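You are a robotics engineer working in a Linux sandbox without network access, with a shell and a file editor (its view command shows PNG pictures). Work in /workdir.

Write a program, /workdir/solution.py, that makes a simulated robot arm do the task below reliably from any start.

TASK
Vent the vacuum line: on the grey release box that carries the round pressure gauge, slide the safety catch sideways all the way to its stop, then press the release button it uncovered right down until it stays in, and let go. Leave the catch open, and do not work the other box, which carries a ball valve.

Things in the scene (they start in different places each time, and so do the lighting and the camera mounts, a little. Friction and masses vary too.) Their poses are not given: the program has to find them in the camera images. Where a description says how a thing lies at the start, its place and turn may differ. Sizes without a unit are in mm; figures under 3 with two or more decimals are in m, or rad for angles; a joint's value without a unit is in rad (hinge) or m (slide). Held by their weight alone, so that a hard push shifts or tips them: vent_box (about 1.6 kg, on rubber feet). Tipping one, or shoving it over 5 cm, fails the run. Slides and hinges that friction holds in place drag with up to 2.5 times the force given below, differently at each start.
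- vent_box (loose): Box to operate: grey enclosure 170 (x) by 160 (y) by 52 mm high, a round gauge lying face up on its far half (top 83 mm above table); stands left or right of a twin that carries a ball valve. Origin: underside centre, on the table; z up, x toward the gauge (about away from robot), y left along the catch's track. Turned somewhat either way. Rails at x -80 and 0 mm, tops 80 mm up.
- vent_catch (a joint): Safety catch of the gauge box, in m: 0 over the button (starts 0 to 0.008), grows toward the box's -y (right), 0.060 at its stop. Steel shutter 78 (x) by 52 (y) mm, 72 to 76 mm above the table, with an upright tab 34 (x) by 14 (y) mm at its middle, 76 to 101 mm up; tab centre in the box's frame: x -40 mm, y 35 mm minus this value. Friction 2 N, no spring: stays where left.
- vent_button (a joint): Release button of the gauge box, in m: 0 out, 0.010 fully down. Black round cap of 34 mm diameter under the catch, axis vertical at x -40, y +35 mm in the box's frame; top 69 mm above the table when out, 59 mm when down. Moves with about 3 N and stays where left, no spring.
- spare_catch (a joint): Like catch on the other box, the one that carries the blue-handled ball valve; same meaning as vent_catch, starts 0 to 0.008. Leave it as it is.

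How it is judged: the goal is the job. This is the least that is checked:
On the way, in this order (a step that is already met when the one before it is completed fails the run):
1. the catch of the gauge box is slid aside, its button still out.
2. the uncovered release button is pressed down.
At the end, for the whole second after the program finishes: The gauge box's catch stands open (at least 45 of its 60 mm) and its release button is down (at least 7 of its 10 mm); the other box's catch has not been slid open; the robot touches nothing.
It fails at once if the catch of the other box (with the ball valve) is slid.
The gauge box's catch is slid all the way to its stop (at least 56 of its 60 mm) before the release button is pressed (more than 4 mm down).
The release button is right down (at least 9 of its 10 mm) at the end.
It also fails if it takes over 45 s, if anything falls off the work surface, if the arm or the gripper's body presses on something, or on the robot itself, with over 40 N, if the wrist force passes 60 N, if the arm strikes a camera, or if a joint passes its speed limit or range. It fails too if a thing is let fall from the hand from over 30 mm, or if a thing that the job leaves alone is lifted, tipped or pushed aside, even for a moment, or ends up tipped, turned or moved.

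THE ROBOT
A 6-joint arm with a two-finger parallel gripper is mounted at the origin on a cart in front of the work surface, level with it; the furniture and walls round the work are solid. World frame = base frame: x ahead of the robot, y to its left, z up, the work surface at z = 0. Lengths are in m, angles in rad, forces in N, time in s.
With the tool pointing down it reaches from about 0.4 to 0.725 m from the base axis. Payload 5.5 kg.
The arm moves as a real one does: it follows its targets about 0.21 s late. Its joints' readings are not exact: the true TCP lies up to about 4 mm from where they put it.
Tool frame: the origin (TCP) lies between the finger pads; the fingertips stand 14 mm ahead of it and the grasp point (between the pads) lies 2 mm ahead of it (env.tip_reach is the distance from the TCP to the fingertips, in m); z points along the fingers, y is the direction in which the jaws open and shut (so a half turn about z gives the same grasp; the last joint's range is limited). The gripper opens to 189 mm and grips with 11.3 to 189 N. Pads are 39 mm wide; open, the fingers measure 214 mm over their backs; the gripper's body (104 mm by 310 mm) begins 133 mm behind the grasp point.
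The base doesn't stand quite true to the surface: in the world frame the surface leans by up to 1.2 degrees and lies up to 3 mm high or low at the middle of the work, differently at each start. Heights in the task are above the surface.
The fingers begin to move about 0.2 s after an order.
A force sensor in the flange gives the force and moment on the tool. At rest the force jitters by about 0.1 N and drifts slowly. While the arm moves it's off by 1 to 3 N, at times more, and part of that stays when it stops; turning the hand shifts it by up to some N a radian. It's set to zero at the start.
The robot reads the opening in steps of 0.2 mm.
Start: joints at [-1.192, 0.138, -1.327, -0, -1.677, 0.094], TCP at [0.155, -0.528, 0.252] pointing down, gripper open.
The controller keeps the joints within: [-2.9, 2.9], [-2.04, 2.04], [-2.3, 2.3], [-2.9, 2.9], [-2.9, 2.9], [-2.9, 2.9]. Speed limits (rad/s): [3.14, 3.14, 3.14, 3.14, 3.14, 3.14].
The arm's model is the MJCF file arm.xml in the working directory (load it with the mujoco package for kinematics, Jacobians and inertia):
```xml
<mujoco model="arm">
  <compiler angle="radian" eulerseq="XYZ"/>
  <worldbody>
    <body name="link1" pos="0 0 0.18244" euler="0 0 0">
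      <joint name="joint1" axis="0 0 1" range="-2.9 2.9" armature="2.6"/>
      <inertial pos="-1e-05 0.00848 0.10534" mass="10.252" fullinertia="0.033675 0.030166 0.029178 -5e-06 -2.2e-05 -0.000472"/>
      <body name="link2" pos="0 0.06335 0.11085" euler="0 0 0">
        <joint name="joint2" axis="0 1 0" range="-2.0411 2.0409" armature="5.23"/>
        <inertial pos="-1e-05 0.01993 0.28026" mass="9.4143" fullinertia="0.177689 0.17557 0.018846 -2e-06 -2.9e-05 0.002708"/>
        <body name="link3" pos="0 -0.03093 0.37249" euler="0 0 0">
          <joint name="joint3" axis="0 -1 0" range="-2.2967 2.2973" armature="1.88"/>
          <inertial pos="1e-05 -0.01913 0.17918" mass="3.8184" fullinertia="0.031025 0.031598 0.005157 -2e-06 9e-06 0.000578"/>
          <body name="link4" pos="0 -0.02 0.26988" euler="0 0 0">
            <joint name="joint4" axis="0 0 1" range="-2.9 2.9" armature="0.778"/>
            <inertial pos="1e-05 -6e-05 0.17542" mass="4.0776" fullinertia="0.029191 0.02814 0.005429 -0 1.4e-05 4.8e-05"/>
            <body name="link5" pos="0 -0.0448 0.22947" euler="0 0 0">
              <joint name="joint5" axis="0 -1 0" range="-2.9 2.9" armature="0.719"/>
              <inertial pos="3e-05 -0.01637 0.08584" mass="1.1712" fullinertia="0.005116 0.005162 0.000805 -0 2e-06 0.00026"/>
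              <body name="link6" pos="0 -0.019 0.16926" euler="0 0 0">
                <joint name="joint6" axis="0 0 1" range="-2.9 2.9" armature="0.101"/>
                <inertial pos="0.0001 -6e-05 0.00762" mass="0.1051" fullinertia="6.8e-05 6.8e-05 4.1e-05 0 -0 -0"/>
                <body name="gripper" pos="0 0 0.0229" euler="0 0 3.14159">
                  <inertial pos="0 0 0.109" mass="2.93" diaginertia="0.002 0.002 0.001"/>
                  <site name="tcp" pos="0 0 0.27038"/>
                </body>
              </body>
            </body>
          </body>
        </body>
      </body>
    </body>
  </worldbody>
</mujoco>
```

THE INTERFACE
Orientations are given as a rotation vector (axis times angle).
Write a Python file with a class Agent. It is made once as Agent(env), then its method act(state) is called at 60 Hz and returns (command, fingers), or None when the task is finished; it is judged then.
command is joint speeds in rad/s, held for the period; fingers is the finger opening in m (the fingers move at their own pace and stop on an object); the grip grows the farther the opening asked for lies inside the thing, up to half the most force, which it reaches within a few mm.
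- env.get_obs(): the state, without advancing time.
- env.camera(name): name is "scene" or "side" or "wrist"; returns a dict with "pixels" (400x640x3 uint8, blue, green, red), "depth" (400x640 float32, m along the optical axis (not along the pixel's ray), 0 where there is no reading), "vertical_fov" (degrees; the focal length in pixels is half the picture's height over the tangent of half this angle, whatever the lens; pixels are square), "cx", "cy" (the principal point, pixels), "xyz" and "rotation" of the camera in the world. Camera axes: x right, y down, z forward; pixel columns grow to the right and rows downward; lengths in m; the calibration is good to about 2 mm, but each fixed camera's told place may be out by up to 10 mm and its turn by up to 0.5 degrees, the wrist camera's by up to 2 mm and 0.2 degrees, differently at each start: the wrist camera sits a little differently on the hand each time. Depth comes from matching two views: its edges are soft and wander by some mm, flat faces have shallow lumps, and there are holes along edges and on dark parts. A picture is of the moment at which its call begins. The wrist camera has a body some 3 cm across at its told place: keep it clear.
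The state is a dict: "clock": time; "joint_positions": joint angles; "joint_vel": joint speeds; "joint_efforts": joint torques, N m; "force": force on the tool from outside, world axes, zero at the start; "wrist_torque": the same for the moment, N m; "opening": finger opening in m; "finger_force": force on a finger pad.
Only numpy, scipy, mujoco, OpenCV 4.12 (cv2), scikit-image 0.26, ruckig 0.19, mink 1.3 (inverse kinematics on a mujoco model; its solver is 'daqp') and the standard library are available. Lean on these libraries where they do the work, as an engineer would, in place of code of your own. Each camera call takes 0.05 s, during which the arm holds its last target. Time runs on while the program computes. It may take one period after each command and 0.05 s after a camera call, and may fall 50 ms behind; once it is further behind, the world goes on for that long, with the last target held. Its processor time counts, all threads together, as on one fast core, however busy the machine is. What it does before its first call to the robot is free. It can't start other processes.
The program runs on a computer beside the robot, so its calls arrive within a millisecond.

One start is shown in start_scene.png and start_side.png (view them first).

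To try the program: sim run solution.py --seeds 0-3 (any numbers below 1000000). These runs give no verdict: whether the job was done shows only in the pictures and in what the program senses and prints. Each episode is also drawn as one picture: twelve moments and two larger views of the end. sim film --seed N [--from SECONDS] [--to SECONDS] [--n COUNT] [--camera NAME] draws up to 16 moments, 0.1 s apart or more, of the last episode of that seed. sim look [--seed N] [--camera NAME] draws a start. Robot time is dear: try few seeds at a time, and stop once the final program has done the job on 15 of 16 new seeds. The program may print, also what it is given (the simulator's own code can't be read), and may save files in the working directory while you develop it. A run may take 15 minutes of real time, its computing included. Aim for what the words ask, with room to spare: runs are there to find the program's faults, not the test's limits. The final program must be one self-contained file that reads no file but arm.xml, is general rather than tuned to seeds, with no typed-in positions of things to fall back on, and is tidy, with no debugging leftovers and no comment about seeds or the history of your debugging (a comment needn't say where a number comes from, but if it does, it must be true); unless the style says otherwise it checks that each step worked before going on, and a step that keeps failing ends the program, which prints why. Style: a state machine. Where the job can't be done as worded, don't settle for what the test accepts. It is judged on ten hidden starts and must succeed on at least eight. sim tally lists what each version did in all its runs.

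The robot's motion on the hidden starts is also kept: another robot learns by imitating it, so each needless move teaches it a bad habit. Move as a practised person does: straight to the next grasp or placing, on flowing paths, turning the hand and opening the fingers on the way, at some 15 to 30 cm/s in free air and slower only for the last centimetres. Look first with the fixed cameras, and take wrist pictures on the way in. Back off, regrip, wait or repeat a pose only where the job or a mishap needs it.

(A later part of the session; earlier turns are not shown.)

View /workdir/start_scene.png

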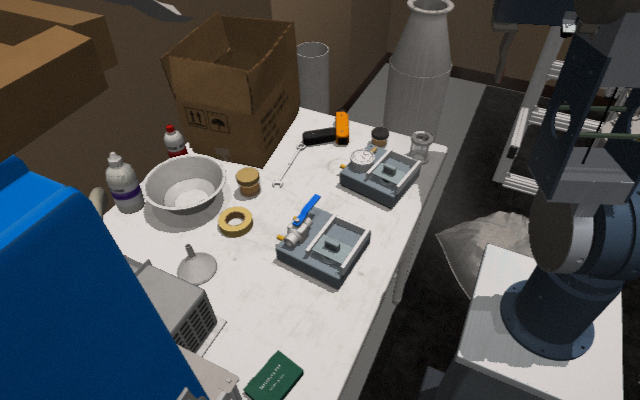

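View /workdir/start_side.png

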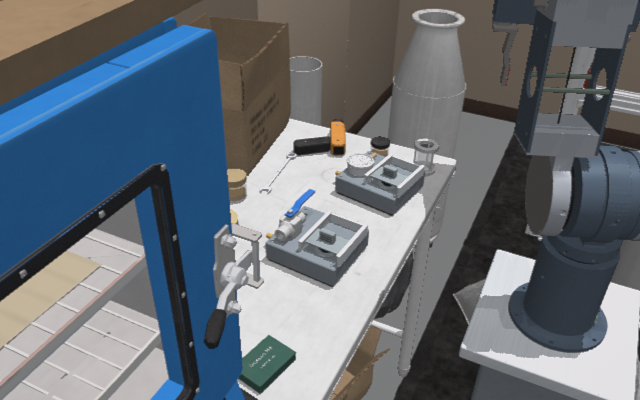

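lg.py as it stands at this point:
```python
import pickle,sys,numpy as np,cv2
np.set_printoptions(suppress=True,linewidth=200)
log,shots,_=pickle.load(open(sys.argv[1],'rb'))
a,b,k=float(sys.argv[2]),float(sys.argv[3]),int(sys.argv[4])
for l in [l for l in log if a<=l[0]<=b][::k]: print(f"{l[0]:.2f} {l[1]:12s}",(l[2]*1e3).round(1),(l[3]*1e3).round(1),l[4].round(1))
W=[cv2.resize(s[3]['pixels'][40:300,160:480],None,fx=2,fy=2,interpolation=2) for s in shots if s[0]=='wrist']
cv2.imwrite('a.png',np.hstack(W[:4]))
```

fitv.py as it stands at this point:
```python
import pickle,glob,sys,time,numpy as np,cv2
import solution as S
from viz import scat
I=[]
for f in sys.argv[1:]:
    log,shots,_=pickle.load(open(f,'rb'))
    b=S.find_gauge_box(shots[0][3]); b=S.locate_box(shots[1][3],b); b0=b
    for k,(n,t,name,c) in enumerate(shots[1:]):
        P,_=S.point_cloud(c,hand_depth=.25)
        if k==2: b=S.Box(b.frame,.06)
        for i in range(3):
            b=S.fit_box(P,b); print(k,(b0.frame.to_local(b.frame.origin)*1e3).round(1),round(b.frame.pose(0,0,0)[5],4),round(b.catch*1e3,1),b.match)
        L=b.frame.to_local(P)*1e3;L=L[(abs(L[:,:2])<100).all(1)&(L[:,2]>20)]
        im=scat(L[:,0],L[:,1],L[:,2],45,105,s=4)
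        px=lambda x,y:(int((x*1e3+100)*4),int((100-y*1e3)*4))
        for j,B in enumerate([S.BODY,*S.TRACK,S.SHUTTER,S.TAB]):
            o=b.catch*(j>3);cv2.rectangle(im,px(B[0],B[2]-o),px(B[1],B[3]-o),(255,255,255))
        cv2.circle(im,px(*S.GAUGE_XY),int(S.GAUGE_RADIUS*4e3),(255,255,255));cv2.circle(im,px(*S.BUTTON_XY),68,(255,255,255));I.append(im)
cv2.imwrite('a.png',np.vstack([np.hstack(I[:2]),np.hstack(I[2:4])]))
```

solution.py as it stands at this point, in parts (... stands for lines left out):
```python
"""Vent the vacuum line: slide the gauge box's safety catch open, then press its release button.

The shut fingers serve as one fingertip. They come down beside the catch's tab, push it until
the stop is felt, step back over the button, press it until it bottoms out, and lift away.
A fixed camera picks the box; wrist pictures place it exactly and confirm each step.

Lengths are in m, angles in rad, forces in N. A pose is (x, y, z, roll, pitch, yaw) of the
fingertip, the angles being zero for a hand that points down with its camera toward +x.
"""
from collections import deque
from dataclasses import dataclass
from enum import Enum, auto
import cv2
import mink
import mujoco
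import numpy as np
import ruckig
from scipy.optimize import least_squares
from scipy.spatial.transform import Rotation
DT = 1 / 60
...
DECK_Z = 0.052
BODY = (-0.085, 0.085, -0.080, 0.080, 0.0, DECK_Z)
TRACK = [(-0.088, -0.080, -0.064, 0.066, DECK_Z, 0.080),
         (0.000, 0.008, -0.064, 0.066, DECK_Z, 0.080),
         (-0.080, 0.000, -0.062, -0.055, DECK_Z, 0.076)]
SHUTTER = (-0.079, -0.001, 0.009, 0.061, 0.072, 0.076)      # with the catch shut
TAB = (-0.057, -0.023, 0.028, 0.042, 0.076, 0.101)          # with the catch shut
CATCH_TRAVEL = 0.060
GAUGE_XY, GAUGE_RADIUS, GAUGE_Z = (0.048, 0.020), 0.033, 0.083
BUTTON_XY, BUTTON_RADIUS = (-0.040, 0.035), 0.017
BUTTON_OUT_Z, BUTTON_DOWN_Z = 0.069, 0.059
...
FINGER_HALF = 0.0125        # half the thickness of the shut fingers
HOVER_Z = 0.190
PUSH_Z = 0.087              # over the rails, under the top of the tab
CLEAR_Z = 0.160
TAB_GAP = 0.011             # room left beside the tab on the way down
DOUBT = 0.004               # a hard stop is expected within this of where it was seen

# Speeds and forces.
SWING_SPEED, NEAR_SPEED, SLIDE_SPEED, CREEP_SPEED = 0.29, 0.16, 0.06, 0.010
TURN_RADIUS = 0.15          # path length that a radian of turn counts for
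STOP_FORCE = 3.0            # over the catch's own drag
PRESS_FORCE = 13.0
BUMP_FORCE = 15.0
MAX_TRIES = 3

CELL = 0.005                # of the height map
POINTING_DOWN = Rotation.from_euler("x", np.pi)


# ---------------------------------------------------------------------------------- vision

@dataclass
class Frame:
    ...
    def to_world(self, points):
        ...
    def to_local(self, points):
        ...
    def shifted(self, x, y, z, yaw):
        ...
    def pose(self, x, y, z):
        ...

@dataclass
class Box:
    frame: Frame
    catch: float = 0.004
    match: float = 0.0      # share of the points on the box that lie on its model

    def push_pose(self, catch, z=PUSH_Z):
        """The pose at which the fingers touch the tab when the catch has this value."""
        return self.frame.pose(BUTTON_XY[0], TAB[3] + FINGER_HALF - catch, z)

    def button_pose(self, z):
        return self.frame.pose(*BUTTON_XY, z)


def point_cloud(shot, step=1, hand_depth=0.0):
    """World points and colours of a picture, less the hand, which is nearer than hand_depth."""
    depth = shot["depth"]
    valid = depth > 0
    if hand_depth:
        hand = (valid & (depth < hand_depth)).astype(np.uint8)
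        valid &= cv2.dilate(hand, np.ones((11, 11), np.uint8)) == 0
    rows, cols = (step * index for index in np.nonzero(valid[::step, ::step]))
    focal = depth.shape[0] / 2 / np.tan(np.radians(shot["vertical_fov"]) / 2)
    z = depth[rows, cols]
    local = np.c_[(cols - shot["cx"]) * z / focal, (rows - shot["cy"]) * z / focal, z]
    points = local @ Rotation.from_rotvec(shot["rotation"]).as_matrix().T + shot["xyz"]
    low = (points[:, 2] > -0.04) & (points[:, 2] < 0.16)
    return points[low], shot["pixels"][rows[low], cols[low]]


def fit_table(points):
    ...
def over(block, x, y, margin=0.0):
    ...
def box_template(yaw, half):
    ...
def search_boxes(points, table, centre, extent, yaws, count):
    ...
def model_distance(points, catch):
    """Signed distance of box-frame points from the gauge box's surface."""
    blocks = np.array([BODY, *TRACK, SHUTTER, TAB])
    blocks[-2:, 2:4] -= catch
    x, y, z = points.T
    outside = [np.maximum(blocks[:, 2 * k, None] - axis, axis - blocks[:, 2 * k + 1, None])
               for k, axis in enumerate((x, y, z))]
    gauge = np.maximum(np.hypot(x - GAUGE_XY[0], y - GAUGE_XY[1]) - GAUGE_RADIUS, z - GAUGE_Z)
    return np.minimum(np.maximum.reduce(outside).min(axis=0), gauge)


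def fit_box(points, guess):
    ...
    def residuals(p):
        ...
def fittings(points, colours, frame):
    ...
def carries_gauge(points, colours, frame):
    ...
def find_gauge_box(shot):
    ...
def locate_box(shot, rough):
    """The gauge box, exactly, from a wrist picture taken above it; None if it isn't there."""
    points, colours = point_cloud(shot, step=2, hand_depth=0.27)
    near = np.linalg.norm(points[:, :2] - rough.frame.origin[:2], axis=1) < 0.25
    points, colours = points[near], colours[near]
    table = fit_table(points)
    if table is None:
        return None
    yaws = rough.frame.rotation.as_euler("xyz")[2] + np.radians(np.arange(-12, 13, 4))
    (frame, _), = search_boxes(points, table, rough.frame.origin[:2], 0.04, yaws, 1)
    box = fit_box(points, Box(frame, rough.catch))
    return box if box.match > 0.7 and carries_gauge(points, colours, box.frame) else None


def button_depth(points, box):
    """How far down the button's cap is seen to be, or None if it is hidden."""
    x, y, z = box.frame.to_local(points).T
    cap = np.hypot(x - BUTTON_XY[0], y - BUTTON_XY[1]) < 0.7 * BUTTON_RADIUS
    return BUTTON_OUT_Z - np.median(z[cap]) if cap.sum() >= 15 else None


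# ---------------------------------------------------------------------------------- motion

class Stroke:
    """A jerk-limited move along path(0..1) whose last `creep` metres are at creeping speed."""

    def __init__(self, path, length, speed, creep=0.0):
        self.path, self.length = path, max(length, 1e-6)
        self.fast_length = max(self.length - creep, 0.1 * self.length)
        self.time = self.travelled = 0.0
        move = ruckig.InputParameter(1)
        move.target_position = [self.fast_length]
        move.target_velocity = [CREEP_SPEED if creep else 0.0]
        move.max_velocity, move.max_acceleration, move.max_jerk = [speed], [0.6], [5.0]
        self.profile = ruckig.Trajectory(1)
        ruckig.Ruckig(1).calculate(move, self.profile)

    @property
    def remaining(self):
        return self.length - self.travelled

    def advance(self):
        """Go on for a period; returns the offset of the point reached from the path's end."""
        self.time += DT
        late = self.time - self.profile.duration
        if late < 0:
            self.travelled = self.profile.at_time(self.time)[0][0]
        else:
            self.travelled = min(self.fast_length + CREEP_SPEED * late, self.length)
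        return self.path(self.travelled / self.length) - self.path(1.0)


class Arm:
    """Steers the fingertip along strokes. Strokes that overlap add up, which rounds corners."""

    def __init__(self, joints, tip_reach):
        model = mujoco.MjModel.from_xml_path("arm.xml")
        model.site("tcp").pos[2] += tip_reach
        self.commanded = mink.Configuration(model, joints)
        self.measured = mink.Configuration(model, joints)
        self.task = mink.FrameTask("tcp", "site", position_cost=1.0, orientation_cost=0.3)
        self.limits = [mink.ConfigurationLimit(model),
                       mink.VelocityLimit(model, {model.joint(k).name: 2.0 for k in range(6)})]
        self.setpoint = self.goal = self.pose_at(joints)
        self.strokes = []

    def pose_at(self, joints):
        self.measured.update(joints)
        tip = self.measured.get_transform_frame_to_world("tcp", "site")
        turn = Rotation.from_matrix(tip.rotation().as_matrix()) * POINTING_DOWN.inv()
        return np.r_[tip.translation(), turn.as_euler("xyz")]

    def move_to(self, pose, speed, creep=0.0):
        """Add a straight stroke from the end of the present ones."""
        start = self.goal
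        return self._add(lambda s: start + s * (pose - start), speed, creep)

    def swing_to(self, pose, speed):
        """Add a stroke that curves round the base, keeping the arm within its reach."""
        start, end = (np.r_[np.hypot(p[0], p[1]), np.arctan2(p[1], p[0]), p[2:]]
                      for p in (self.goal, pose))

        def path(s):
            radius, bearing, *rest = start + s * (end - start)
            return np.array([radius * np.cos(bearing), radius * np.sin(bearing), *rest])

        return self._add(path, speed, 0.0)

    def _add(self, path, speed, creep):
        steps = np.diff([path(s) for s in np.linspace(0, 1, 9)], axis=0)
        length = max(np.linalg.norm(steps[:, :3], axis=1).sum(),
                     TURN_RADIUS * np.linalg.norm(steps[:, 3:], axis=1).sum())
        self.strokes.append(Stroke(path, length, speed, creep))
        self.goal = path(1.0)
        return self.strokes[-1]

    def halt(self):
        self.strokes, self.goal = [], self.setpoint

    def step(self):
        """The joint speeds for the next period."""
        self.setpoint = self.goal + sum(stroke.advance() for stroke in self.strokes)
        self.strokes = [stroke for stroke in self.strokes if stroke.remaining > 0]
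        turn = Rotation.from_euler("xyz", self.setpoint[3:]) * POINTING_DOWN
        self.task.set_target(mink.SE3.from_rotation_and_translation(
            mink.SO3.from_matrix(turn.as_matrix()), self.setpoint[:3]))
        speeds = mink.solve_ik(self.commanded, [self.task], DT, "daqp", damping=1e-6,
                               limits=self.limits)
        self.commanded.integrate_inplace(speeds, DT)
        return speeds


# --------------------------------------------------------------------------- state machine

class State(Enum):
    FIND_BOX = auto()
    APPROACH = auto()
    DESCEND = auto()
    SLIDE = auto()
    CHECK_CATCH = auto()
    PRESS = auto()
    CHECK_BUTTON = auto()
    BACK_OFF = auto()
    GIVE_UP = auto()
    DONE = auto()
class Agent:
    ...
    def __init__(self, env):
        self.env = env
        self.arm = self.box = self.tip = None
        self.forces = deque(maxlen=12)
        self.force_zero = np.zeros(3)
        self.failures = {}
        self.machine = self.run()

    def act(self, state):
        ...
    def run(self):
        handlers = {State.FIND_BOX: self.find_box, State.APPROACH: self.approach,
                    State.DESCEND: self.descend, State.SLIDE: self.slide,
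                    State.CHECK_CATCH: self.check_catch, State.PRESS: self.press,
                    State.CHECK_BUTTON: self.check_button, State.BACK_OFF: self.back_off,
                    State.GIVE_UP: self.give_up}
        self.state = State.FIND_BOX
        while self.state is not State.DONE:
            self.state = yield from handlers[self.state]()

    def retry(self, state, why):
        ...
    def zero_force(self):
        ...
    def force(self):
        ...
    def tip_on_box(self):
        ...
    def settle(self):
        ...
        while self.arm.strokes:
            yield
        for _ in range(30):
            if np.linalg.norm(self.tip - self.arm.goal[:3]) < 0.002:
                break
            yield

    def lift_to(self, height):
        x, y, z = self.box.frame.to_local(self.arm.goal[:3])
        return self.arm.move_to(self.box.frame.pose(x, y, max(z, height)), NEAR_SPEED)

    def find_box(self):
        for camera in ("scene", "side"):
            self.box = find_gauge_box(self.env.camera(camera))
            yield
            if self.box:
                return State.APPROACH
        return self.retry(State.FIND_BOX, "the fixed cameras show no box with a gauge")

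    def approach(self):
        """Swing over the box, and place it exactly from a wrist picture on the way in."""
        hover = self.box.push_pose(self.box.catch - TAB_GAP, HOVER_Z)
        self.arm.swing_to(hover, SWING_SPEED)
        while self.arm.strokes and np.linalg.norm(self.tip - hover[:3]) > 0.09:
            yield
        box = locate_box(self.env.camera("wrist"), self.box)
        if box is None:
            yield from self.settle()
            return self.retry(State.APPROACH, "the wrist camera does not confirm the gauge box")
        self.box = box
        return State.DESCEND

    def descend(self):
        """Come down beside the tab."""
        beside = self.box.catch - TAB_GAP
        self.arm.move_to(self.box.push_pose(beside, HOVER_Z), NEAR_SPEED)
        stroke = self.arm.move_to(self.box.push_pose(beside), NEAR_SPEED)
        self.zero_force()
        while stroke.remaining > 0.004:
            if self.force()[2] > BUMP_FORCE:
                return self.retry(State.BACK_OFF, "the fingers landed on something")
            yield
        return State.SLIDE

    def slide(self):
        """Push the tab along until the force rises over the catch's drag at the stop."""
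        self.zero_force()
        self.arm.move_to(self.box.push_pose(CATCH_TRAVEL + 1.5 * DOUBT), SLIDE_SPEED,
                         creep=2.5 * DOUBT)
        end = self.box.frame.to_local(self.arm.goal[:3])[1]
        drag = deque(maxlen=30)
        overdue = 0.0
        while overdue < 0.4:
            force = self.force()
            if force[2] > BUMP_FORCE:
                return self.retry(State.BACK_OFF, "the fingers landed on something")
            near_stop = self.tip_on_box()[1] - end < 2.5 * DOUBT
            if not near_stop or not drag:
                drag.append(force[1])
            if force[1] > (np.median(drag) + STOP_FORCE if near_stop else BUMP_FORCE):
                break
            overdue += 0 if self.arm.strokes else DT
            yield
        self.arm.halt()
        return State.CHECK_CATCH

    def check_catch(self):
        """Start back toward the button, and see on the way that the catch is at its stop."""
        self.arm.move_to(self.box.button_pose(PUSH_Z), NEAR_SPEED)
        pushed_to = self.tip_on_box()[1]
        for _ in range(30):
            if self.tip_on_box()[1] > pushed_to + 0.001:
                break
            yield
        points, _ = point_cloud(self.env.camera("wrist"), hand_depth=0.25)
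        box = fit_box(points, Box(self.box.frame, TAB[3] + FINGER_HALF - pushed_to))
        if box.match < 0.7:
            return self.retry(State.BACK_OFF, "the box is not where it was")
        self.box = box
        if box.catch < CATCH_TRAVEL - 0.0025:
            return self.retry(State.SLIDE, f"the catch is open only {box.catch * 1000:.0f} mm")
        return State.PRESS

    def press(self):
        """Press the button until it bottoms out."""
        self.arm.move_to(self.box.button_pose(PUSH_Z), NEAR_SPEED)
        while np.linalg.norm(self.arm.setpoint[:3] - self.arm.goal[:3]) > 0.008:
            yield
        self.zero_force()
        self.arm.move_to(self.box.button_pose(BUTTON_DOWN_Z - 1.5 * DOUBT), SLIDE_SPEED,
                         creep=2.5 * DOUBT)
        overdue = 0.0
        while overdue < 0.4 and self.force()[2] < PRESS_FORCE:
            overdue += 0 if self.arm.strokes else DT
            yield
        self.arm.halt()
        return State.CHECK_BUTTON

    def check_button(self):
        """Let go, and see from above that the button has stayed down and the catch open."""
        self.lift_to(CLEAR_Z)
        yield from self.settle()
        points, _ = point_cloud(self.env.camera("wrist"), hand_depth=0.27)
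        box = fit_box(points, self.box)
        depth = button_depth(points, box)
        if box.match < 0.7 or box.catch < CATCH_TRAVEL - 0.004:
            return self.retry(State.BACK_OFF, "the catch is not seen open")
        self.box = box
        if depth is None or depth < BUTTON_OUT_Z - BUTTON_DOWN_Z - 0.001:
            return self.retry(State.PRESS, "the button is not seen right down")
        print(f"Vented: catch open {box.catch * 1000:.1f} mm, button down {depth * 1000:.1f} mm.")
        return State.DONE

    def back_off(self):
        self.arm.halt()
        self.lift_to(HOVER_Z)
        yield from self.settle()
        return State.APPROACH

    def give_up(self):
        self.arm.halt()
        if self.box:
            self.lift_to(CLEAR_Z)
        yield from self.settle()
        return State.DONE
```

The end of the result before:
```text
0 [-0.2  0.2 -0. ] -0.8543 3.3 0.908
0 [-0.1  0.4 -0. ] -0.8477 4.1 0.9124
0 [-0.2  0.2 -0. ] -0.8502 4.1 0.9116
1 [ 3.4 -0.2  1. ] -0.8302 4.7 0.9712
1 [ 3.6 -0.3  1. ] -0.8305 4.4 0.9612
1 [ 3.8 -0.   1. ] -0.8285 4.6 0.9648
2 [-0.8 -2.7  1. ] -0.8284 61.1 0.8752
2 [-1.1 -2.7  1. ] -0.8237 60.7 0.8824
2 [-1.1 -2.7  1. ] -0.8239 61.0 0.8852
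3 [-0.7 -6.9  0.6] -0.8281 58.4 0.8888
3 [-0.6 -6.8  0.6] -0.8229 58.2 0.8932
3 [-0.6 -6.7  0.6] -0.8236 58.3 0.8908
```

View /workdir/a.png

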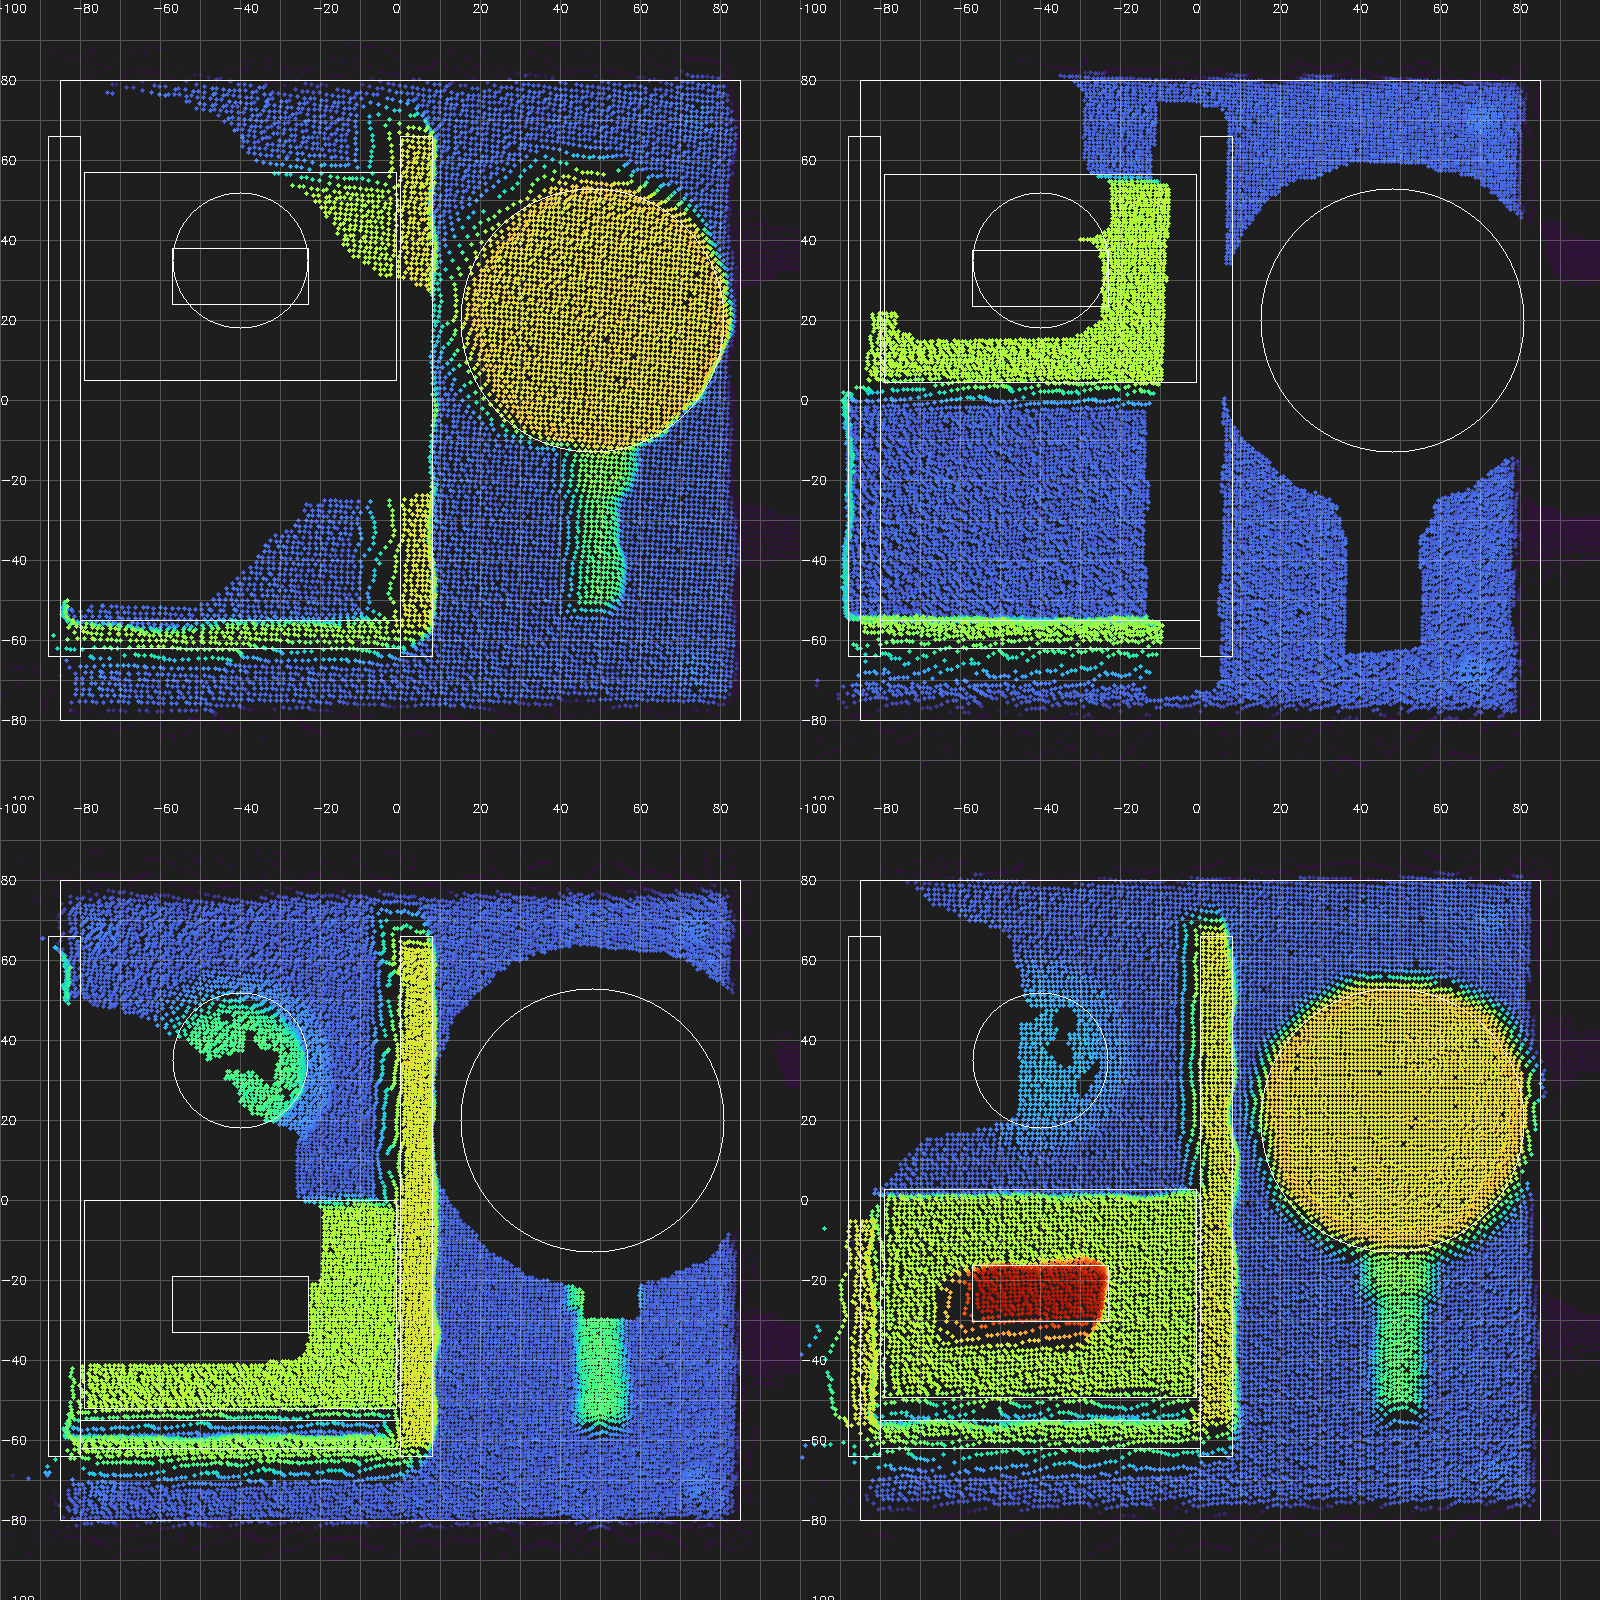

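```bash
cd /workdir; python - <<'E'
import re
s=open('solution.py').read()
def rep(a,b,n=1):
    global s
    assert s.count(a)>=1,a
    s=s.replace(a,b)
rep('''The shut fingers serve as one fingertip. They come down beside the catch's tab, push it until
the stop is felt, step back over the button, press it until it bottoms out, and lift away.
''','''The shut fingers serve as one fingertip. They land on the catch's shutter just behind its tab and
slide it until the stop is felt, bearing down all the way: the catch can drag as hard as the
box's feet grip, so a plain sideways push would shove the box. They then step back over the
button, press it until it bottoms out, and lift away.
''')
a=s.index('TRACK = ['); b=s.index('CELL = ')
s=s[:a]+'''TRACK = [(-0.088, -0.080, -0.064, 0.064, DECK_Z, 0.080),
         (0.000, 0.008, -0.064, 0.064, DECK_Z, 0.080),
         (-0.080, 0.000, -0.064, -0.057, DECK_Z, 0.076)]
SHUTTER_Z = 0.076
SHUTTER = (-0.079, -0.001, 0.009, 0.061, 0.072, SHUTTER_Z)  # with the catch shut
TAB = (-0.057, -0.023, 0.028, 0.042, SHUTTER_Z, 0.101)      # with the catch shut
CATCH_TRAVEL = 0.060
GAUGE_XY, GAUGE_RADIUS, GAUGE_Z = (0.049, 0.018), 0.033, 0.083
GAUGE_STEM = (0.044, 0.055, -0.057, 0.0, DECK_Z, 0.072)
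BUTTON_XY, BUTTON_RADIUS = (-0.040, 0.035), 0.017
BUTTON_OUT_Z, BUTTON_DOWN_Z = 0.069, 0.059

# Where the fingertip goes, in the box's frame.
FINGER_HALF = 0.0125        # half the thickness of the shut fingers
TAB_GAP = 0.006             # room left beside the tab on the way down
HOVER_Z, STEP_Z, CLEAR_Z = 0.190, 0.086, 0.160
DOUBT = 0.003               # a surface is expected within this of where it was seen
MAX_BOX_SHIFT = 0.015

# Speeds.
SWING_SPEED, NEAR_SPEED, WORK_SPEED, CREEP_SPEED = 0.29, 0.16, 0.05, 0.008
TURN_RADIUS = 0.15          # path length that a radian of turn counts for

# Forces.
TOUCH_FORCE = 4.0
HOLD_FORCE = 20.0           # down on the shutter while it slides
HOLD_GAIN = 1.5e-4          # m/s per N of error in that force
HOLD_SQUEEZE = 0.0008       # how far into the shutter the fingertip is aimed to begin with
STOP_FORCE = 3.0            # over the catch's own drag
JAM_FORCE = 15.0
PRESS_FORCE = 12.0

MAX_TRIES = 3
HAND_DEPTH = 0.26           # the wrist camera sees the hand nearer than this, below its axis
'''+s[b:]
rep('''    def push_pose(self, catch, z=PUSH_Z):
        """The pose at which the fingers touch the tab when the catch has this value."""
        return self.frame.pose(BUTTON_XY[0], TAB[3] + FINGER_HALF - catch, z)
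''','''    def catch_pose(self, z):
        """The pose over the shutter, just behind the tab."""
        return self.frame.pose(BUTTON_XY[0], TAB[3] - self.catch + TAB_GAP + FINGER_HALF, z)
''')
rep('''step=1, hand_depth=0.0):
    """World points and colours of a picture, less the hand, which is nearer than hand_depth."""''','''step=1, wrist=False):
    """World points and colours of what a picture shows on the table, less the hand."""''')
rep('''    if hand_depth:
        hand = (valid & (depth < hand_depth)).astype(np.uint8)
''','''    if wrist:
        hand = (valid & (depth < HAND_DEPTH)).astype(np.uint8)
        hand[:int(shot["cy"])] = 0
''')
rep('[BODY, *TRACK, SHUTTER, TAB]','[BODY, *TRACK, GAUGE_STEM, SHUTTER, TAB]')
rep('step=2, hand_depth=0.27','step=2, wrist=True')
rep('''    def halt(self):''','''    def nudge(self, offset):
        """Shift the whole of the planned motion."""
        self.goal = self.goal + np.r_[offset, 0, 0, 0]

    def halt(self):''')
rep('''    DESCEND = auto()
    SLIDE = auto()
''','''    LAND = auto()
    SLIDE = auto()
''')
rep('State.DESCEND: self.descend','State.LAND: self.land')
rep('''        self.arm = self.box = self.tip = None
''','''        self.arm = self.box = self.tip = self.state = None
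        self.box_start = None       # where the wrist camera first placed the box
        self.touch = None           # where the fingertip met the shutter
''')
a=s.index('    def lift_to('); 
s=s[:a]+'''    def lift_to(self, height):
        x, y, z = self.box.frame.to_local(self.arm.goal[:3])
        return self.arm.move_to(self.box.frame.pose(x, y, max(z, height)), NEAR_SPEED)

    def overrun(self):
        """Tell each period whether the arm has had time to finish its strokes."""
        while self.arm.strokes:
            yield False
        yield from [False] * 24
        yield True

    def look_again(self, catch):
        """Refit the box to a new wrist picture; returns its points, or None if it does not fit."""
        points, _ = point_cloud(self.env.camera("wrist"), wrist=True)
        box = fit_box(points, Box(self.box.frame, catch))
        if box.match < MIN_MATCH:
            return None
        self.box = box
        return points

    def find_box(self):
        for camera in ("scene", "side"):
            self.box = find_gauge_box(self.env.camera(camera))
            if self.box:
                return State.APPROACH
            yield
        return self.retry(State.FIND_BOX, "the fixed cameras show no box with a gauge")

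    def approach(self):
        """Swing over the box, and place it exactly from a wrist picture on the way in."""
        hover = self.box.catch_pose(HOVER_Z)
        self.arm.swing_to(hover, SWING_SPEED)
        while self.arm.strokes and np.linalg.norm(self.tip - hover[:3]) > 0.08:
            yield
        box = locate_box(self.env.camera("wrist"), self.box)
        if box is None:
            yield from self.settle()
            return self.retry(State.APPROACH, "the wrist camera does not confirm the gauge box")
        self.box = box
        if self.box_start is None:
            self.box_start = box.frame.origin
        if np.linalg.norm(box.frame.origin - self.box_start) > MAX_BOX_SHIFT:
            print("Giving up: the box slides on the table instead of its catch.")
            return State.GIVE_UP
        return State.LAND

    def land(self):
        """Come down on the shutter, just behind the tab."""
        self.arm.move_to(self.box.catch_pose(HOVER_Z), NEAR_SPEED)
        self.arm.move_to(self.box.catch_pose(SHUTTER_Z - 2 * DOUBT), NEAR_SPEED, creep=3 * DOUBT)
        self.zero_force()
        for too_far in self.overrun():
            if too_far:
                return self.retry(State.BACK_OFF, "the fingers did not meet the shutter")
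            high = self.tip_on_box()[2] > SHUTTER_Z + 2 * DOUBT
            if high and self.force()[2] > JAM_FORCE:
                return self.retry(State.BACK_OFF, "the fingers landed on something else")
            if not high and self.force()[2] > TOUCH_FORCE:
                break
            if high and abs(self.force()[2]) < TOUCH_FORCE:
                self.zero_force()
            yield
        self.arm.halt()
        self.touch = self.tip
        return State.SLIDE

    def slide(self):
        """Bear down and slide until the force rises over the catch's own drag at the stop."""
        x, y, z = self.box.frame.to_local(self.touch)
        stop = y - (CATCH_TRAVEL - self.box.catch)
        slack = TAB_GAP + DOUBT     # in case the fingers slip on the shutter as far as the tab
        self.arm.move_to(self.box.frame.pose(x, y, z - HOLD_SQUEEZE), WORK_SPEED)
        self.arm.move_to(self.box.frame.pose(x, stop - slack, z - HOLD_SQUEEZE), WORK_SPEED,
                         creep=slack + DOUBT)
        drag = deque([0.0], maxlen=30)
        for too_far in self.overrun():
            _, resistance, load = self.force()
            if too_far or resistance > JAM_FORCE or load > 2.5 * HOLD_FORCE:
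                break
            if self.tip_on_box()[1] > stop + 1.5 * DOUBT:
                drag.append(resistance)
            elif resistance > np.median(drag) + STOP_FORCE:
                break
            self.arm.nudge([0, 0, HOLD_GAIN * (load - HOLD_FORCE) * DT])
            yield
        self.arm.halt()
        return State.CHECK_CATCH

    def check_catch(self):
        """Lift off the shutter toward the button, and see on the way that the catch is open."""
        slid = self.box.frame.to_local(self.touch)[1] - self.tip_on_box()[1]
        lift = self.lift_to(STEP_Z)
        while lift.remaining > 0.004:
            yield
        if self.look_again(self.box.catch + slid) is None:
            return self.retry(State.BACK_OFF, "the box is not where it was")
        if self.box.catch < CATCH_TRAVEL - DOUBT:
            return self.retry(State.BACK_OFF,
                              f"the catch is open only {self.box.catch * 1000:.0f} mm")
        return State.PRESS

    def press(self):
        """Step over the button and press it until it bottoms out."""
        bottom = self.box.frame.to_local(self.touch)[2] - (SHUTTER_Z - BUTTON_DOWN_Z)
        height = self.box.frame.to_local(self.arm.goal[:3])[2]
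        step = self.arm.move_to(self.box.button_pose(height), NEAR_SPEED)
        while step.remaining > 0.008:
            yield
        self.zero_force()
        self.arm.move_to(self.box.button_pose(bottom - 2 * DOUBT), WORK_SPEED, creep=3 * DOUBT)
        for too_far in self.overrun():
            if too_far or self.force()[2] > PRESS_FORCE:
                break
            yield
        self.arm.halt()
        return State.CHECK_BUTTON

    def check_button(self):
        """Let go, and see from above that the button has stayed down and the catch open."""
        self.lift_to(CLEAR_Z)
        yield from self.settle()
        points = self.look_again(self.box.catch)
        if points is None or self.box.catch < CATCH_TRAVEL - DOUBT:
            return self.retry(State.BACK_OFF, "the catch is not seen open")
        depth = button_depth(points, self.box)
        if depth is None or depth < BUTTON_OUT_Z - BUTTON_DOWN_Z - 0.001:
            return self.retry(State.PRESS, "the button is not seen right down")
        print(f"Vented: catch open {self.box.catch * 1000:.1f} mm, "
              f"button down {depth * 1000:.1f} mm.")
        return State.DONE

    def back_off(self):
        self.arm.halt()
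        self.lift_to(HOVER_Z)
        yield from self.settle()
        return State.APPROACH

    def give_up(self):
        self.arm.halt()
        if self.box:
            self.lift_to(CLEAR_Z)
        yield from self.settle()
        return State.DONE
'''
rep('box.match > 0.7','box.match > MIN_MATCH')
rep('MAX_TRIES = 3\n','MAX_TRIES = 3\nMIN_MATCH = 0.7\n')
open('solution.py','w').write(s)
E
sed -i 's/hand_depth=.25/wrist=True/' fitv.py; python fitv.py data/r3290824353.pkl
cat solution.py wrap.txt > dev.py; sed -i 's/^import pickle as _p, time as _t/&\nnp.set_printoptions(suppress=True)/' wrap.txt; cat solution.py wrap.txt > dev.py; sim run dev.py --seeds 0; python lg.py $(ls -t data/r*|head -1) 3.8 14 3
```

```text
0 [-0.1  0.1 -0.1] -0.839 -0.5 0.9484
0 [-0.   0.2 -0.1] -0.8385 -0.9 0.944
0 [-0.   0.4 -0.1] -0.8397 -1.9 0.9432
1 [ 0.8 -0.8  0.7] -0.837 6.8 0.9576
1 [ 1.  -0.6  0.7] -0.8347 6.3 0.9536
1 [ 1.  -0.4  0.7] -0.8312 6.0 0.9568
2 [-0.5 -6.4  0.6] -0.8139 59.7 0.9236
2 [-0.5 -6.5  0.6] -0.8128 59.6 0.916
2 [-0.6 -6.6  0.6] -0.8123 59.1 0.9176
3 [-0.6 -6.9  0.7] -0.8143 60.1 0.92
3 [-0.5 -7.2  0.6] -0.8172 60.0 0.9168
3 [-0.5 -7.1  0.7] -0.8168 60.3 0.912
seed 0: ran (12.73 s, 0.15 s of it while the program computed)
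  peaks (forces smoothed over 0.04 s; joint_speed as a share of its limit): {'wrist_N': 35.05, 'joint_speed': 0.16}
  printed:
    0.00 APPROACH box [ 575.    -5.     1.9    6.8   16.7 -872.6] c=4.0 m=0.00 tip [ 126.1 -656.4  242.8] F [0. 0. 0.]
    3.20 LAND box [ 583.1   -6.1    0.2    2.6    7.3 -842.2] c=-1.0 m=0.94 tip [ 13.2  -2.4 198.3] F [-0.6 -0.4 -0.9]
    4.83 SLIDE box [ 583.1   -6.1    0.2    2.6    7.3 -842.2] c=-1.0 m=0.94 tip [-39.8  61.9  77.2] F [-0.2 -0.1  4.3]
    8.08 CHECK_CATCH box [ 583.1   -6.1    0.2    2.6    7.3 -842.2] c=-1.0 m=0.94 tip [-40.3  -4.2  76.8] F [ 0.2 11.9 19.8]
    8.30 PRESS box [ 575.5  -12.9    0.7    3.     7.2 -791.5] c=62.4 m=0.93 tip [-39.9   8.   76.3] F [ 0.2 10.  16.9]
    10.17 CHECK_BUTTON box [ 575.5  -12.9    0.7    3.     7.2 -791.5] c=62.4 m=0.93 tip [-38.5  36.   59.5] F [ 1.3  4.2 13.5]
    Vented: catch open 60.2 mm, button down 9.7 mm.
    11.38 DONE box [ 574.5  -13.6    0.8    2.9    7.2 -795.8] c=60.2 m=0.91 tip [-40.4  36.6 158.2] F [-0.8  0.5  0.8]
    data/r3429756180.pkl
seed 0 drawn, picture: /workdir/pics/film_10_0.png
1 run
3.80 LAND         [-39.1  63.5 167.2] [-40.   61.5 130.3] [0.4 0.1 0.2]
3.85 LAND         [-39.3  63.6 159.1] [-40.   61.5 122.3] [ 0.5 -0.3 -1. ]
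3.90 LAND         [-39.4  63.4 150.9] [-40.   61.5 114.3] [ 0.3 -0.5 -1.3]
3.95 LAND         [-39.5  63.2 142.7] [-40.   61.5 106.3] [-0.7 -0.6 -1.2]
4.00 LAND         [-39.6  63.3 134.7] [-40.   61.5  98.6] [-0.7 -0.6  0.1]
4.05 LAND         [-39.6  63.3 126.8] [-40.   61.5  91.9] [-0.4  0.1  0.7]
4.10 LAND         [-39.7  63.4 118.9] [-40.   61.5  86.6] [ 1.  -0.2  0.5]
4.15 LAND         [-39.7  63.4 111.2] [-40.   61.5  82.9] [ 1.1 -0.2 -0.4]
4.20 LAND         [-39.6  63.2 103.9] [-40.   61.5  80.6] [ 0.4 -0.2 -0.6]
4.25 LAND         [-39.7  62.8  97.5] [-40.   61.5  79.5] [ 0.2  0.1 -0.3]
4.30 LAND         [-39.8  62.5  92.1] [-40.   61.5  79. ] [-0.4  0.2 -0.8]
4.35 LAND         [-39.8  62.3  88. ] [-40.   61.5  78.6] [-0.7 -0.2 -0.8]
4.40 LAND         [-39.8  62.1  85. ] [-40.   61.5  78.2] [-0.9 -0.4 -0.2]
4.45 LAND         [-39.8  62.   82.9] [-40.   61.5  77.8] [-0.3  0.3  0.4]
4.50 LAND         [-39.8  62.   81.5] [-40.   61.5  77.4] [0.3 0.4 1. ]
4.55 LAND         [-39.8  62.   80.5] [-40.   61.5  77. ] [0.3 0.4 1.4]
4.60 LAND         [-39.8  61.9  79.7] [-40.   61.5  76.6] [0.5 0.4 1.5]
4.65 LAND         [-39.8  61.9  79. ] [-40.   61.5  76.2] [0.2 0.1 1.5]
4.70 LAND         [-39.8  61.9  78.4] [-40.   61.5  75.8] [ 0.2 -0.4  1.8]
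4.75 LAND         [-39.8  61.9  77.9] [-40.   61.5  75.4] [ 0.4 -0.   2. ]
4.80 LAND         [-39.8  61.9  77.4] [-40.   61.5  75. ] [ 0.2 -0.2  1.4]
4.85 SLIDE        [-39.8  61.9  77.1] [-40.   61.5  74.8] [-0.5 -0.4  7.2]
4.90 SLIDE        [-39.8  61.9  77. ] [-39.9  61.1  75.1] [-1.4 -1.4 13.1]
4.95 SLIDE        [-39.8  61.9  76.9] [-39.8  59.9  75.8] [-2.2 -1.9 17.2]
5.00 SLIDE        [-39.8  61.9  76.9] [-39.8  57.7  76.2] [-2.7 -2.1 20.8]
5.05 SLIDE        [-39.8  61.9  76.7] [-39.8  55.2  76.2] [-2.8 -1.  26.4]
5.10 SLIDE        [-39.8  61.9  76.5] [-39.8  52.7  76.3] [-2.9  2.3 36.5]
5.15 SLIDE        [-39.9  61.7  76.6] [-39.8  50.2  76.5] [-1.4  4.7 36.6]
5.20 SLIDE        [-39.9  60.7  76.6] [-39.8  47.7  76.6] [ 1.7  5.  32.9]
5.25 SLIDE        [-40.   58.9  76.7] [-39.8  45.2  76.6] [ 3.3  5.  31.6]
5.30 SLIDE        [-40.   56.8  76.7] [-39.8  42.7  76.7] [ 4.   5.5 29.5]
5.35 SLIDE        [-40.1  54.5  76.7] [-39.8  40.2  76.8] [ 3.7  5.6 28. ]
5.40 SLIDE        [-40.1  52.1  76.7] [-39.8  37.7  76.8] [ 3.6  5.6 27.2]
5.45 SLIDE        [-40.1  49.7  76.8] [-39.8  35.2  76.9] [ 4.1  5.1 26.2]
5.50 SLIDE        [-40.1  47.2  76.8] [-39.8  32.7  76.9] [ 4.2  4.8 25.5]
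5.55 SLIDE        [-40.1  44.7  76.8] [-39.8  30.2  77. ] [ 4.4  5.  25.3]
5.60 SLIDE        [-40.2  42.1  76.8] [-39.8  27.7  77. ] [ 4.   4.8 24.5]
5.65 SLIDE        [-40.2  39.6  76.8] [-39.8  25.2  77. ] [ 3.3  5.  24. ]
5.70 SLIDE        [-40.2  37.1  76.8] [-39.8  22.7  77.1] [ 4.3  5.4 23.7]
5.75 SLIDE        [-40.2  34.5  76.8] [-39.8  20.2  77.1] [ 4.7  5.4 23.4]
5.80 SLIDE        [-40.2  32.   76.8] [-39.8  17.7  77.1] [ 4.   5.3 22.6]
5.85 SLIDE        [-40.2  29.5  76.8] [-39.8  15.2  77.1] [ 3.7  5.5 21.9]
5.90 SLIDE        [-40.2  26.9  76.8] [-39.8  12.7  77.1] [ 4.1  5.1 22.3]
5.95 SLIDE        [-40.3  24.4  76.8] [-39.8  10.2  77.2] [ 4.1  5.7 21.8]
6.00 SLIDE        [-40.3  21.9  76.8] [-39.8   7.7  77.2] [ 3.5  5.9 22. ]
6.05 SLIDE        [-40.3  19.4  76.8] [-39.8   5.6  77.2] [ 2.8  5.5 21.1]
6.10 SLIDE        [-40.3  16.8  76.8] [-39.8   4.4  77.2] [ 2.3  5.9 20.7]
6.15 SLIDE        [-40.3  14.4  76.8] [-39.8   3.9  77.2] [ 2.6  5.1 20.4]
6.20 SLIDE        [-40.3  12.2  76.8] [-39.8   3.5  77.2] [ 2.8  4.8 20.7]
6.25 SLIDE        [-40.3  10.4  76.8] [-39.8   3.1  77.2] [ 3.2  4.2 20.3]
6.30 SLIDE        [-40.3   9.1  76.8] [-39.8   2.7  77.2] [ 2.5  4.6 20. ]
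6.35 SLIDE        [-40.2   8.6  76.8] [-39.8   2.3  77.2] [-0.2 10.6 18.8]
6.40 SLIDE        [-40.3   8.   76.8] [-39.8   1.9  77.2] [ 0.6 10.4 18.3]
6.45 SLIDE        [-40.3   7.4  76.8] [-39.8   1.5  77.2] [ 0.6 10.4 18.4]
6.50 SLIDE        [-40.3   6.8  76.8] [-39.8   1.1  77.2] [ 0.6 10.4 18.7]
6.55 SLIDE        [-40.3   6.4  76.8] [-39.8   0.7  77.2] [ 0.8 10.2 18.7]
6.60 SLIDE        [-40.3   5.9  76.8] [-39.8   0.3  77.1] [ 0.7 10.4 18.7]
6.65 SLIDE        [-40.3   5.5  76.8] [-39.8  -0.1  77.1] [ 0.4 10.8 18.9]
6.70 SLIDE        [-40.3   5.1  76.8] [-39.8  -0.5  77.1] [ 0.7 11.3 19. ]
6.75 SLIDE        [-40.3   4.7  76.8] [-39.8  -0.9  77.1] [ 0.3 11.4 19.2]
6.80 SLIDE        [-40.3   4.3  76.8] [-39.8  -1.3  77.1] [-0.1 10.9 19. ]
6.85 SLIDE        [-40.3   3.9  76.8] [-39.8  -1.7  77.1] [-0.  11.4 18.9]
6.90 SLIDE        [-40.3   3.5  76.8] [-39.8  -2.1  77.1] [-0.3 10.9 19.3]
6.95 SLIDE        [-40.3   3.1  76.8] [-39.8  -2.5  77.1] [-0.3 10.9 19.4]
7.00 SLIDE        [-40.3   2.7  76.8] [-39.8  -2.9  77.1] [-0.3 10.6 19.3]
7.05 SLIDE        [-40.3   2.3  76.8] [-39.8  -3.3  77.1] [ 0.2 10.1 19.3]
7.10 SLIDE        [-40.3   1.9  76.8] [-39.8  -3.7  77.1] [-0.1 10.6 19.4]
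7.15 SLIDE        [-40.3   1.5  76.8] [-39.8  -4.1  77.1] [-0.3 10.3 19.6]
7.20 SLIDE        [-40.3   1.1  76.8] [-39.8  -4.5  77.1] [-0.4 10.9 19.7]
7.25 SLIDE        [-40.3   0.7  76.8] [-39.8  -4.9  77.1] [-0.2 11.3 19.1]
7.30 SLIDE        [-40.3   0.3  76.8] [-39.8  -5.3  77.1] [-0.1 11.4 19.2]
7.35 SLIDE        [-40.3  -0.1  76.8] [-39.8  -5.7  77.1] [ 0.2 11.6 19.3]
7.40 SLIDE        [-40.3  -0.5  76.8] [-39.8  -6.1  77.1] [ 0.3 11.3 19.5]
7.45 SLIDE        [-40.3  -0.9  76.8] [-39.8  -6.5  77.1] [ 0.4 11.1 19.4]
7.50 SLIDE        [-40.3  -1.3  76.8] [-39.8  -6.9  77. ] [ 0.7 10.6 19.5]
7.55 SLIDE        [-40.3  -1.7  76.8] [-39.8  -7.3  77. ] [ 0.5 11.5 19.4]
7.60 SLIDE        [-40.3  -2.1  76.8] [-39.8  -7.7  77. ] [ 0.5 12.  19.4]
7.65 SLIDE        [-40.3  -2.5  76.8] [-39.8  -8.1  77. ] [ 0.5 11.2 19.6]
7.70 SLIDE        [-40.2  -2.9  76.8] [-39.8  -8.2  77. ] [ 0.3 11.3 19.4]
7.75 SLIDE        [-40.3  -3.3  76.8] [-39.8  -8.2  77. ] [ 0.3 12.2 19.2]
7.80 SLIDE        [-40.3  -3.6  76.8] [-39.8  -8.2  77. ] [ 0.6 12.  19. ]
7.85 SLIDE        [-40.3  -3.9  76.8] [-39.8  -8.2  77. ] [ 0.7 11.4 19.6]
7.90 SLIDE        [-40.3  -4.   76.8] [-39.8  -8.2  77. ] [ 0.2 11.6 19.8]
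7.95 SLIDE        [-40.3  -4.1  76.8] [-39.8  -8.2  77. ] [ 0.1 12.  19.8]
8.00 SLIDE        [-40.3  -4.2  76.8] [-39.8  -8.2  77. ] [ 0.3 11.7 19.7]
8.05 SLIDE        [-40.3  -4.2  76.8] [-39.8  -8.2  77. ] [ 0.3 11.7 19.8]
8.10 CHECK_CATCH  [-40.3  -4.2  76.8] [-39.8  -8.2  77. ] [ 0.3 12.  20. ]
8.15 CHECK_CATCH  [-40.2  -4.2  76.8] [-39.8  -8.2  77.5] [ 0.2 11.9 19.8]
8.20 CHECK_CATCH  [-40.2  -4.2  76.8] [-39.8  -8.2  78.9] [ 0.3 11.8 19.8]
8.25 CHECK_CATCH  [-40.2  -4.3  76.8] [-39.8  -8.2  81.1] [ 0.2 10.9 19.5]
8.30 PRESS        [-39.9   8.   76.3] [-39.6   4.1  82.8] [ 0.2 10.  16.9]
8.40 PRESS        [-40.1   7.4  76.6] [-39.6   4.4  84.6] [1.3 4.5 6.4]
8.45 PRESS        [-40.8   6.2  76.7] [-39.7   5.4  85.3] [0.6 1.  1.9]
8.50 PRESS        [-41.6   4.7  77.1] [-39.7   7.9  85.5] [0.5 0.6 1.2]
8.55 PRESS        [-42.4   3.4  77.6] [-39.7  11.8  85.5] [0.2 0.4 1.3]
8.60 PRESS        [-42.6   3.1  78.5] [-39.8  16.6  85.5] [-0.6 -0.7 -0.9]
8.65 PRESS        [-41.6   4.5  80.9] [-39.8  21.9  85.5] [ 0.1 -2.1 -0.6]
8.70 PRESS        [-40.    7.2  83.3] [-39.9  26.8  85.5] [ 0.9 -2.   1.9]
8.75 PRESS        [-39.   10.8  84.8] [-40.   30.8  85.4] [0.8 0.8 2. ]
8.80 PRESS        [-38.5  14.9  85.6] [-40.   33.5  85. ] [0.8 1.4 0.9]
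8.85 PRESS        [-38.4  19.3  85.9] [-40.   34.7  83.6] [-0.6  1.   0.2]
8.90 PRESS        [-38.4  23.4  85.9] [-40.   35.   81.3] [-0.2  1.2  0.4]
8.95 PRESS        [-38.5  26.9  85.6] [-40.   35.   78.8] [-0.6  0.8  1.4]
9.00 PRESS        [-38.9  29.3  84.7] [-40.   35.   76.3] [0.3 1.2 2.1]
9.05 PRESS        [-39.6  30.4  83.3] [-40.   35.   73.8] [0.1 1.1 1.7]
9.10 PRESS        [-40.2  31.   81.6] [-40.   35.   71.3] [-1.2 -0.4  0.9]
9.15 PRESS        [-39.8  32.4  80. ] [-40.   35.   68.8] [-0.7  0.4  0.7]
9.20 PRESS        [-39.   34.2  78.8] [-40.   35.   66.3] [-0.2  0.8  0.7]
9.25 PRESS        [-38.   36.1  77.7] [-40.   35.   64.3] [-0.5  0.5  0.8]
9.30 PRESS        [-37.2  37.5  76.3] [-40.   35.   63.1] [0.4 1.9 2.6]
9.35 PRESS        [-37.1  37.7  73.9] [-40.   35.   62.6] [0.4 2.1 1.4]
9.40 PRESS        [-37.5  37.3  71.2] [-40.   35.   62.2] [-0.2  1.4  0.6]
9.45 PRESS        [-37.8  36.9  69. ] [-40.   35.   61.8] [0.  1.6 2.9]
9.50 PRESS        [-37.8  36.9  67.4] [-40.   35.   61.4] [1.7 2.9 5.5]
9.55 PRESS        [-37.8  36.9  66.2] [-40.  35.  61.] [3.  4.5 5.3]
9.60 PRESS        [-38.   36.7  65.1] [-40.   35.   60.6] [3.2 4.8 6.1]
9.65 PRESS        [-38.2  36.3  64.2] [-40.   35.   60.2] [3.1 4.6 5.9]
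9.70 PRESS        [-38.4  36.1  63.5] [-40.   35.   59.8] [2.9 4.2 6. ]
9.75 PRESS        [-38.5  36.   62.9] [-40.   35.   59.4] [2.8 4.2 5.6]
9.80 PRESS        [-38.5  36.   62.3] [-40.  35.  59.] [2.7 4.5 5.9]
9.85 PRESS        [-38.5  36.   61.9] [-40.   35.   58.6] [3.  4.8 6.2]
9.90 PRESS        [-38.5  36.   61.5] [-40.   35.   58.2] [2.8 4.6 6. ]
9.95 PRESS        [-38.6  36.   61.1] [-40.   35.   57.8] [2.7 4.6 6.4]
10.00 PRESS        [-38.5  36.   60.7] [-40.   35.   57.4] [2.7 4.4 6.1]
10.05 PRESS        [-38.5  36.   60.2] [-40.  35.  57.] [2.4 4.5 6. ]
10.10 PRESS        [-38.6  36.   59.8] [-40.   35.   56.6] [2.5 4.8 6.3]
10.15 PRESS        [-38.5  36.   59.5] [-40.   35.   56.2] [ 2.1  4.8 10.1]
10.20 CHECK_BUTTON [-38.5  36.   59.5] [-40.   35.   56.3] [ 0.5  3.3 17.6]
10.25 CHECK_BUTTON [-38.5  36.   59.4] [-40.   35.   57.1] [-0.5  2.  22.7]
10.30 CHECK_BUTTON [-38.5  36.1  59.4] [-40.  35.  59.] [-1.1  1.5 26.3]
10.35 CHECK_BUTTON [-38.5  36.   59.4] [-40.   35.   62.5] [-1.2  1.1 26.8]
10.40 CHECK_BUTTON [-38.5  36.1  59.4] [-40.   35.   67.4] [-1.3  1.  26.9]
10.45 CHECK_BUTTON [-38.5  36.1  59.4] [-40.   35.   73.8] [-1.2  1.  26.9]
10.50 CHECK_BUTTON [-38.6  35.9  59.4] [-40.   35.   81.3] [ 3.8  7.7 23.4]
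10.55 CHECK_BUTTON [-39.9  34.2  59.8] [-40.   35.   89.3] [3.8 6.1 4.7]
10.60 CHECK_BUTTON [-41.9  31.5  62. ] [-40.   35.   97.3] [-0.7 -0.5 -2.9]
10.65 CHECK_BUTTON [-42.3  30.9  67.3] [-40.   35.  105.3] [ 0.  -0.4 -2.4]
10.70 CHECK_BUTTON [-41.9  31.6  74.8] [-40.   35.  113.3] [0.5 1.1 0.2]
10.75 CHECK_BUTTON [-41.3  32.6  83.2] [-40.   35.  121.3] [0.3 0.4 0.8]
10.80 CHECK_BUTTON [-40.8  33.4  91.9] [-40.   35.  129.3] [-0.3 -0.3  0.6]
10.85 CHECK_BUTTON [-40.4  34.1 100.5] [-40.   35.  137.2] [0.  0.1 0.1]
10.90 CHECK_BUTTON [-40.2  34.5 109. ] [-40.   35.  144.4] [0.2 0.8 0.9]
10.95 CHECK_BUTTON [-40.1  34.7 117.1] [-40.   35.  150.4] [0.9 1.2 0. ]
11.00 CHECK_BUTTON [-40.1  34.8 124.9] [-40.   35.  154.9] [0.1 1.4 0.2]
11.05 CHECK_BUTTON [-40.1  34.9 132.4] [-40.   35.  157.9] [0.4 1.2 1.1]
11.10 CHECK_BUTTON [-40.2  35.1 139.4] [-40.   35.  159.5] [0.4 0.4 0.5]
11.15 CHECK_BUTTON [-40.4  35.5 145.3] [-40.  35. 160.] [-0.7  0.3  1.3]
11.20 CHECK_BUTTON [-40.4  35.6 150.1] [-40.  35. 160.] [-1.4  0.8  1. ]
11.25 CHECK_BUTTON [-40.4  35.7 153.6] [-40.  35. 160.] [-1.   1.   1.3]
11.30 CHECK_BUTTON [-40.4  35.7 156. ] [-40.  35. 160.] [-0.7  0.4  1.6]
11.35 CHECK_BUTTON [-40.4  35.7 157.6] [-40.  35. 160.] [-0.7  0.4  0.9]
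```

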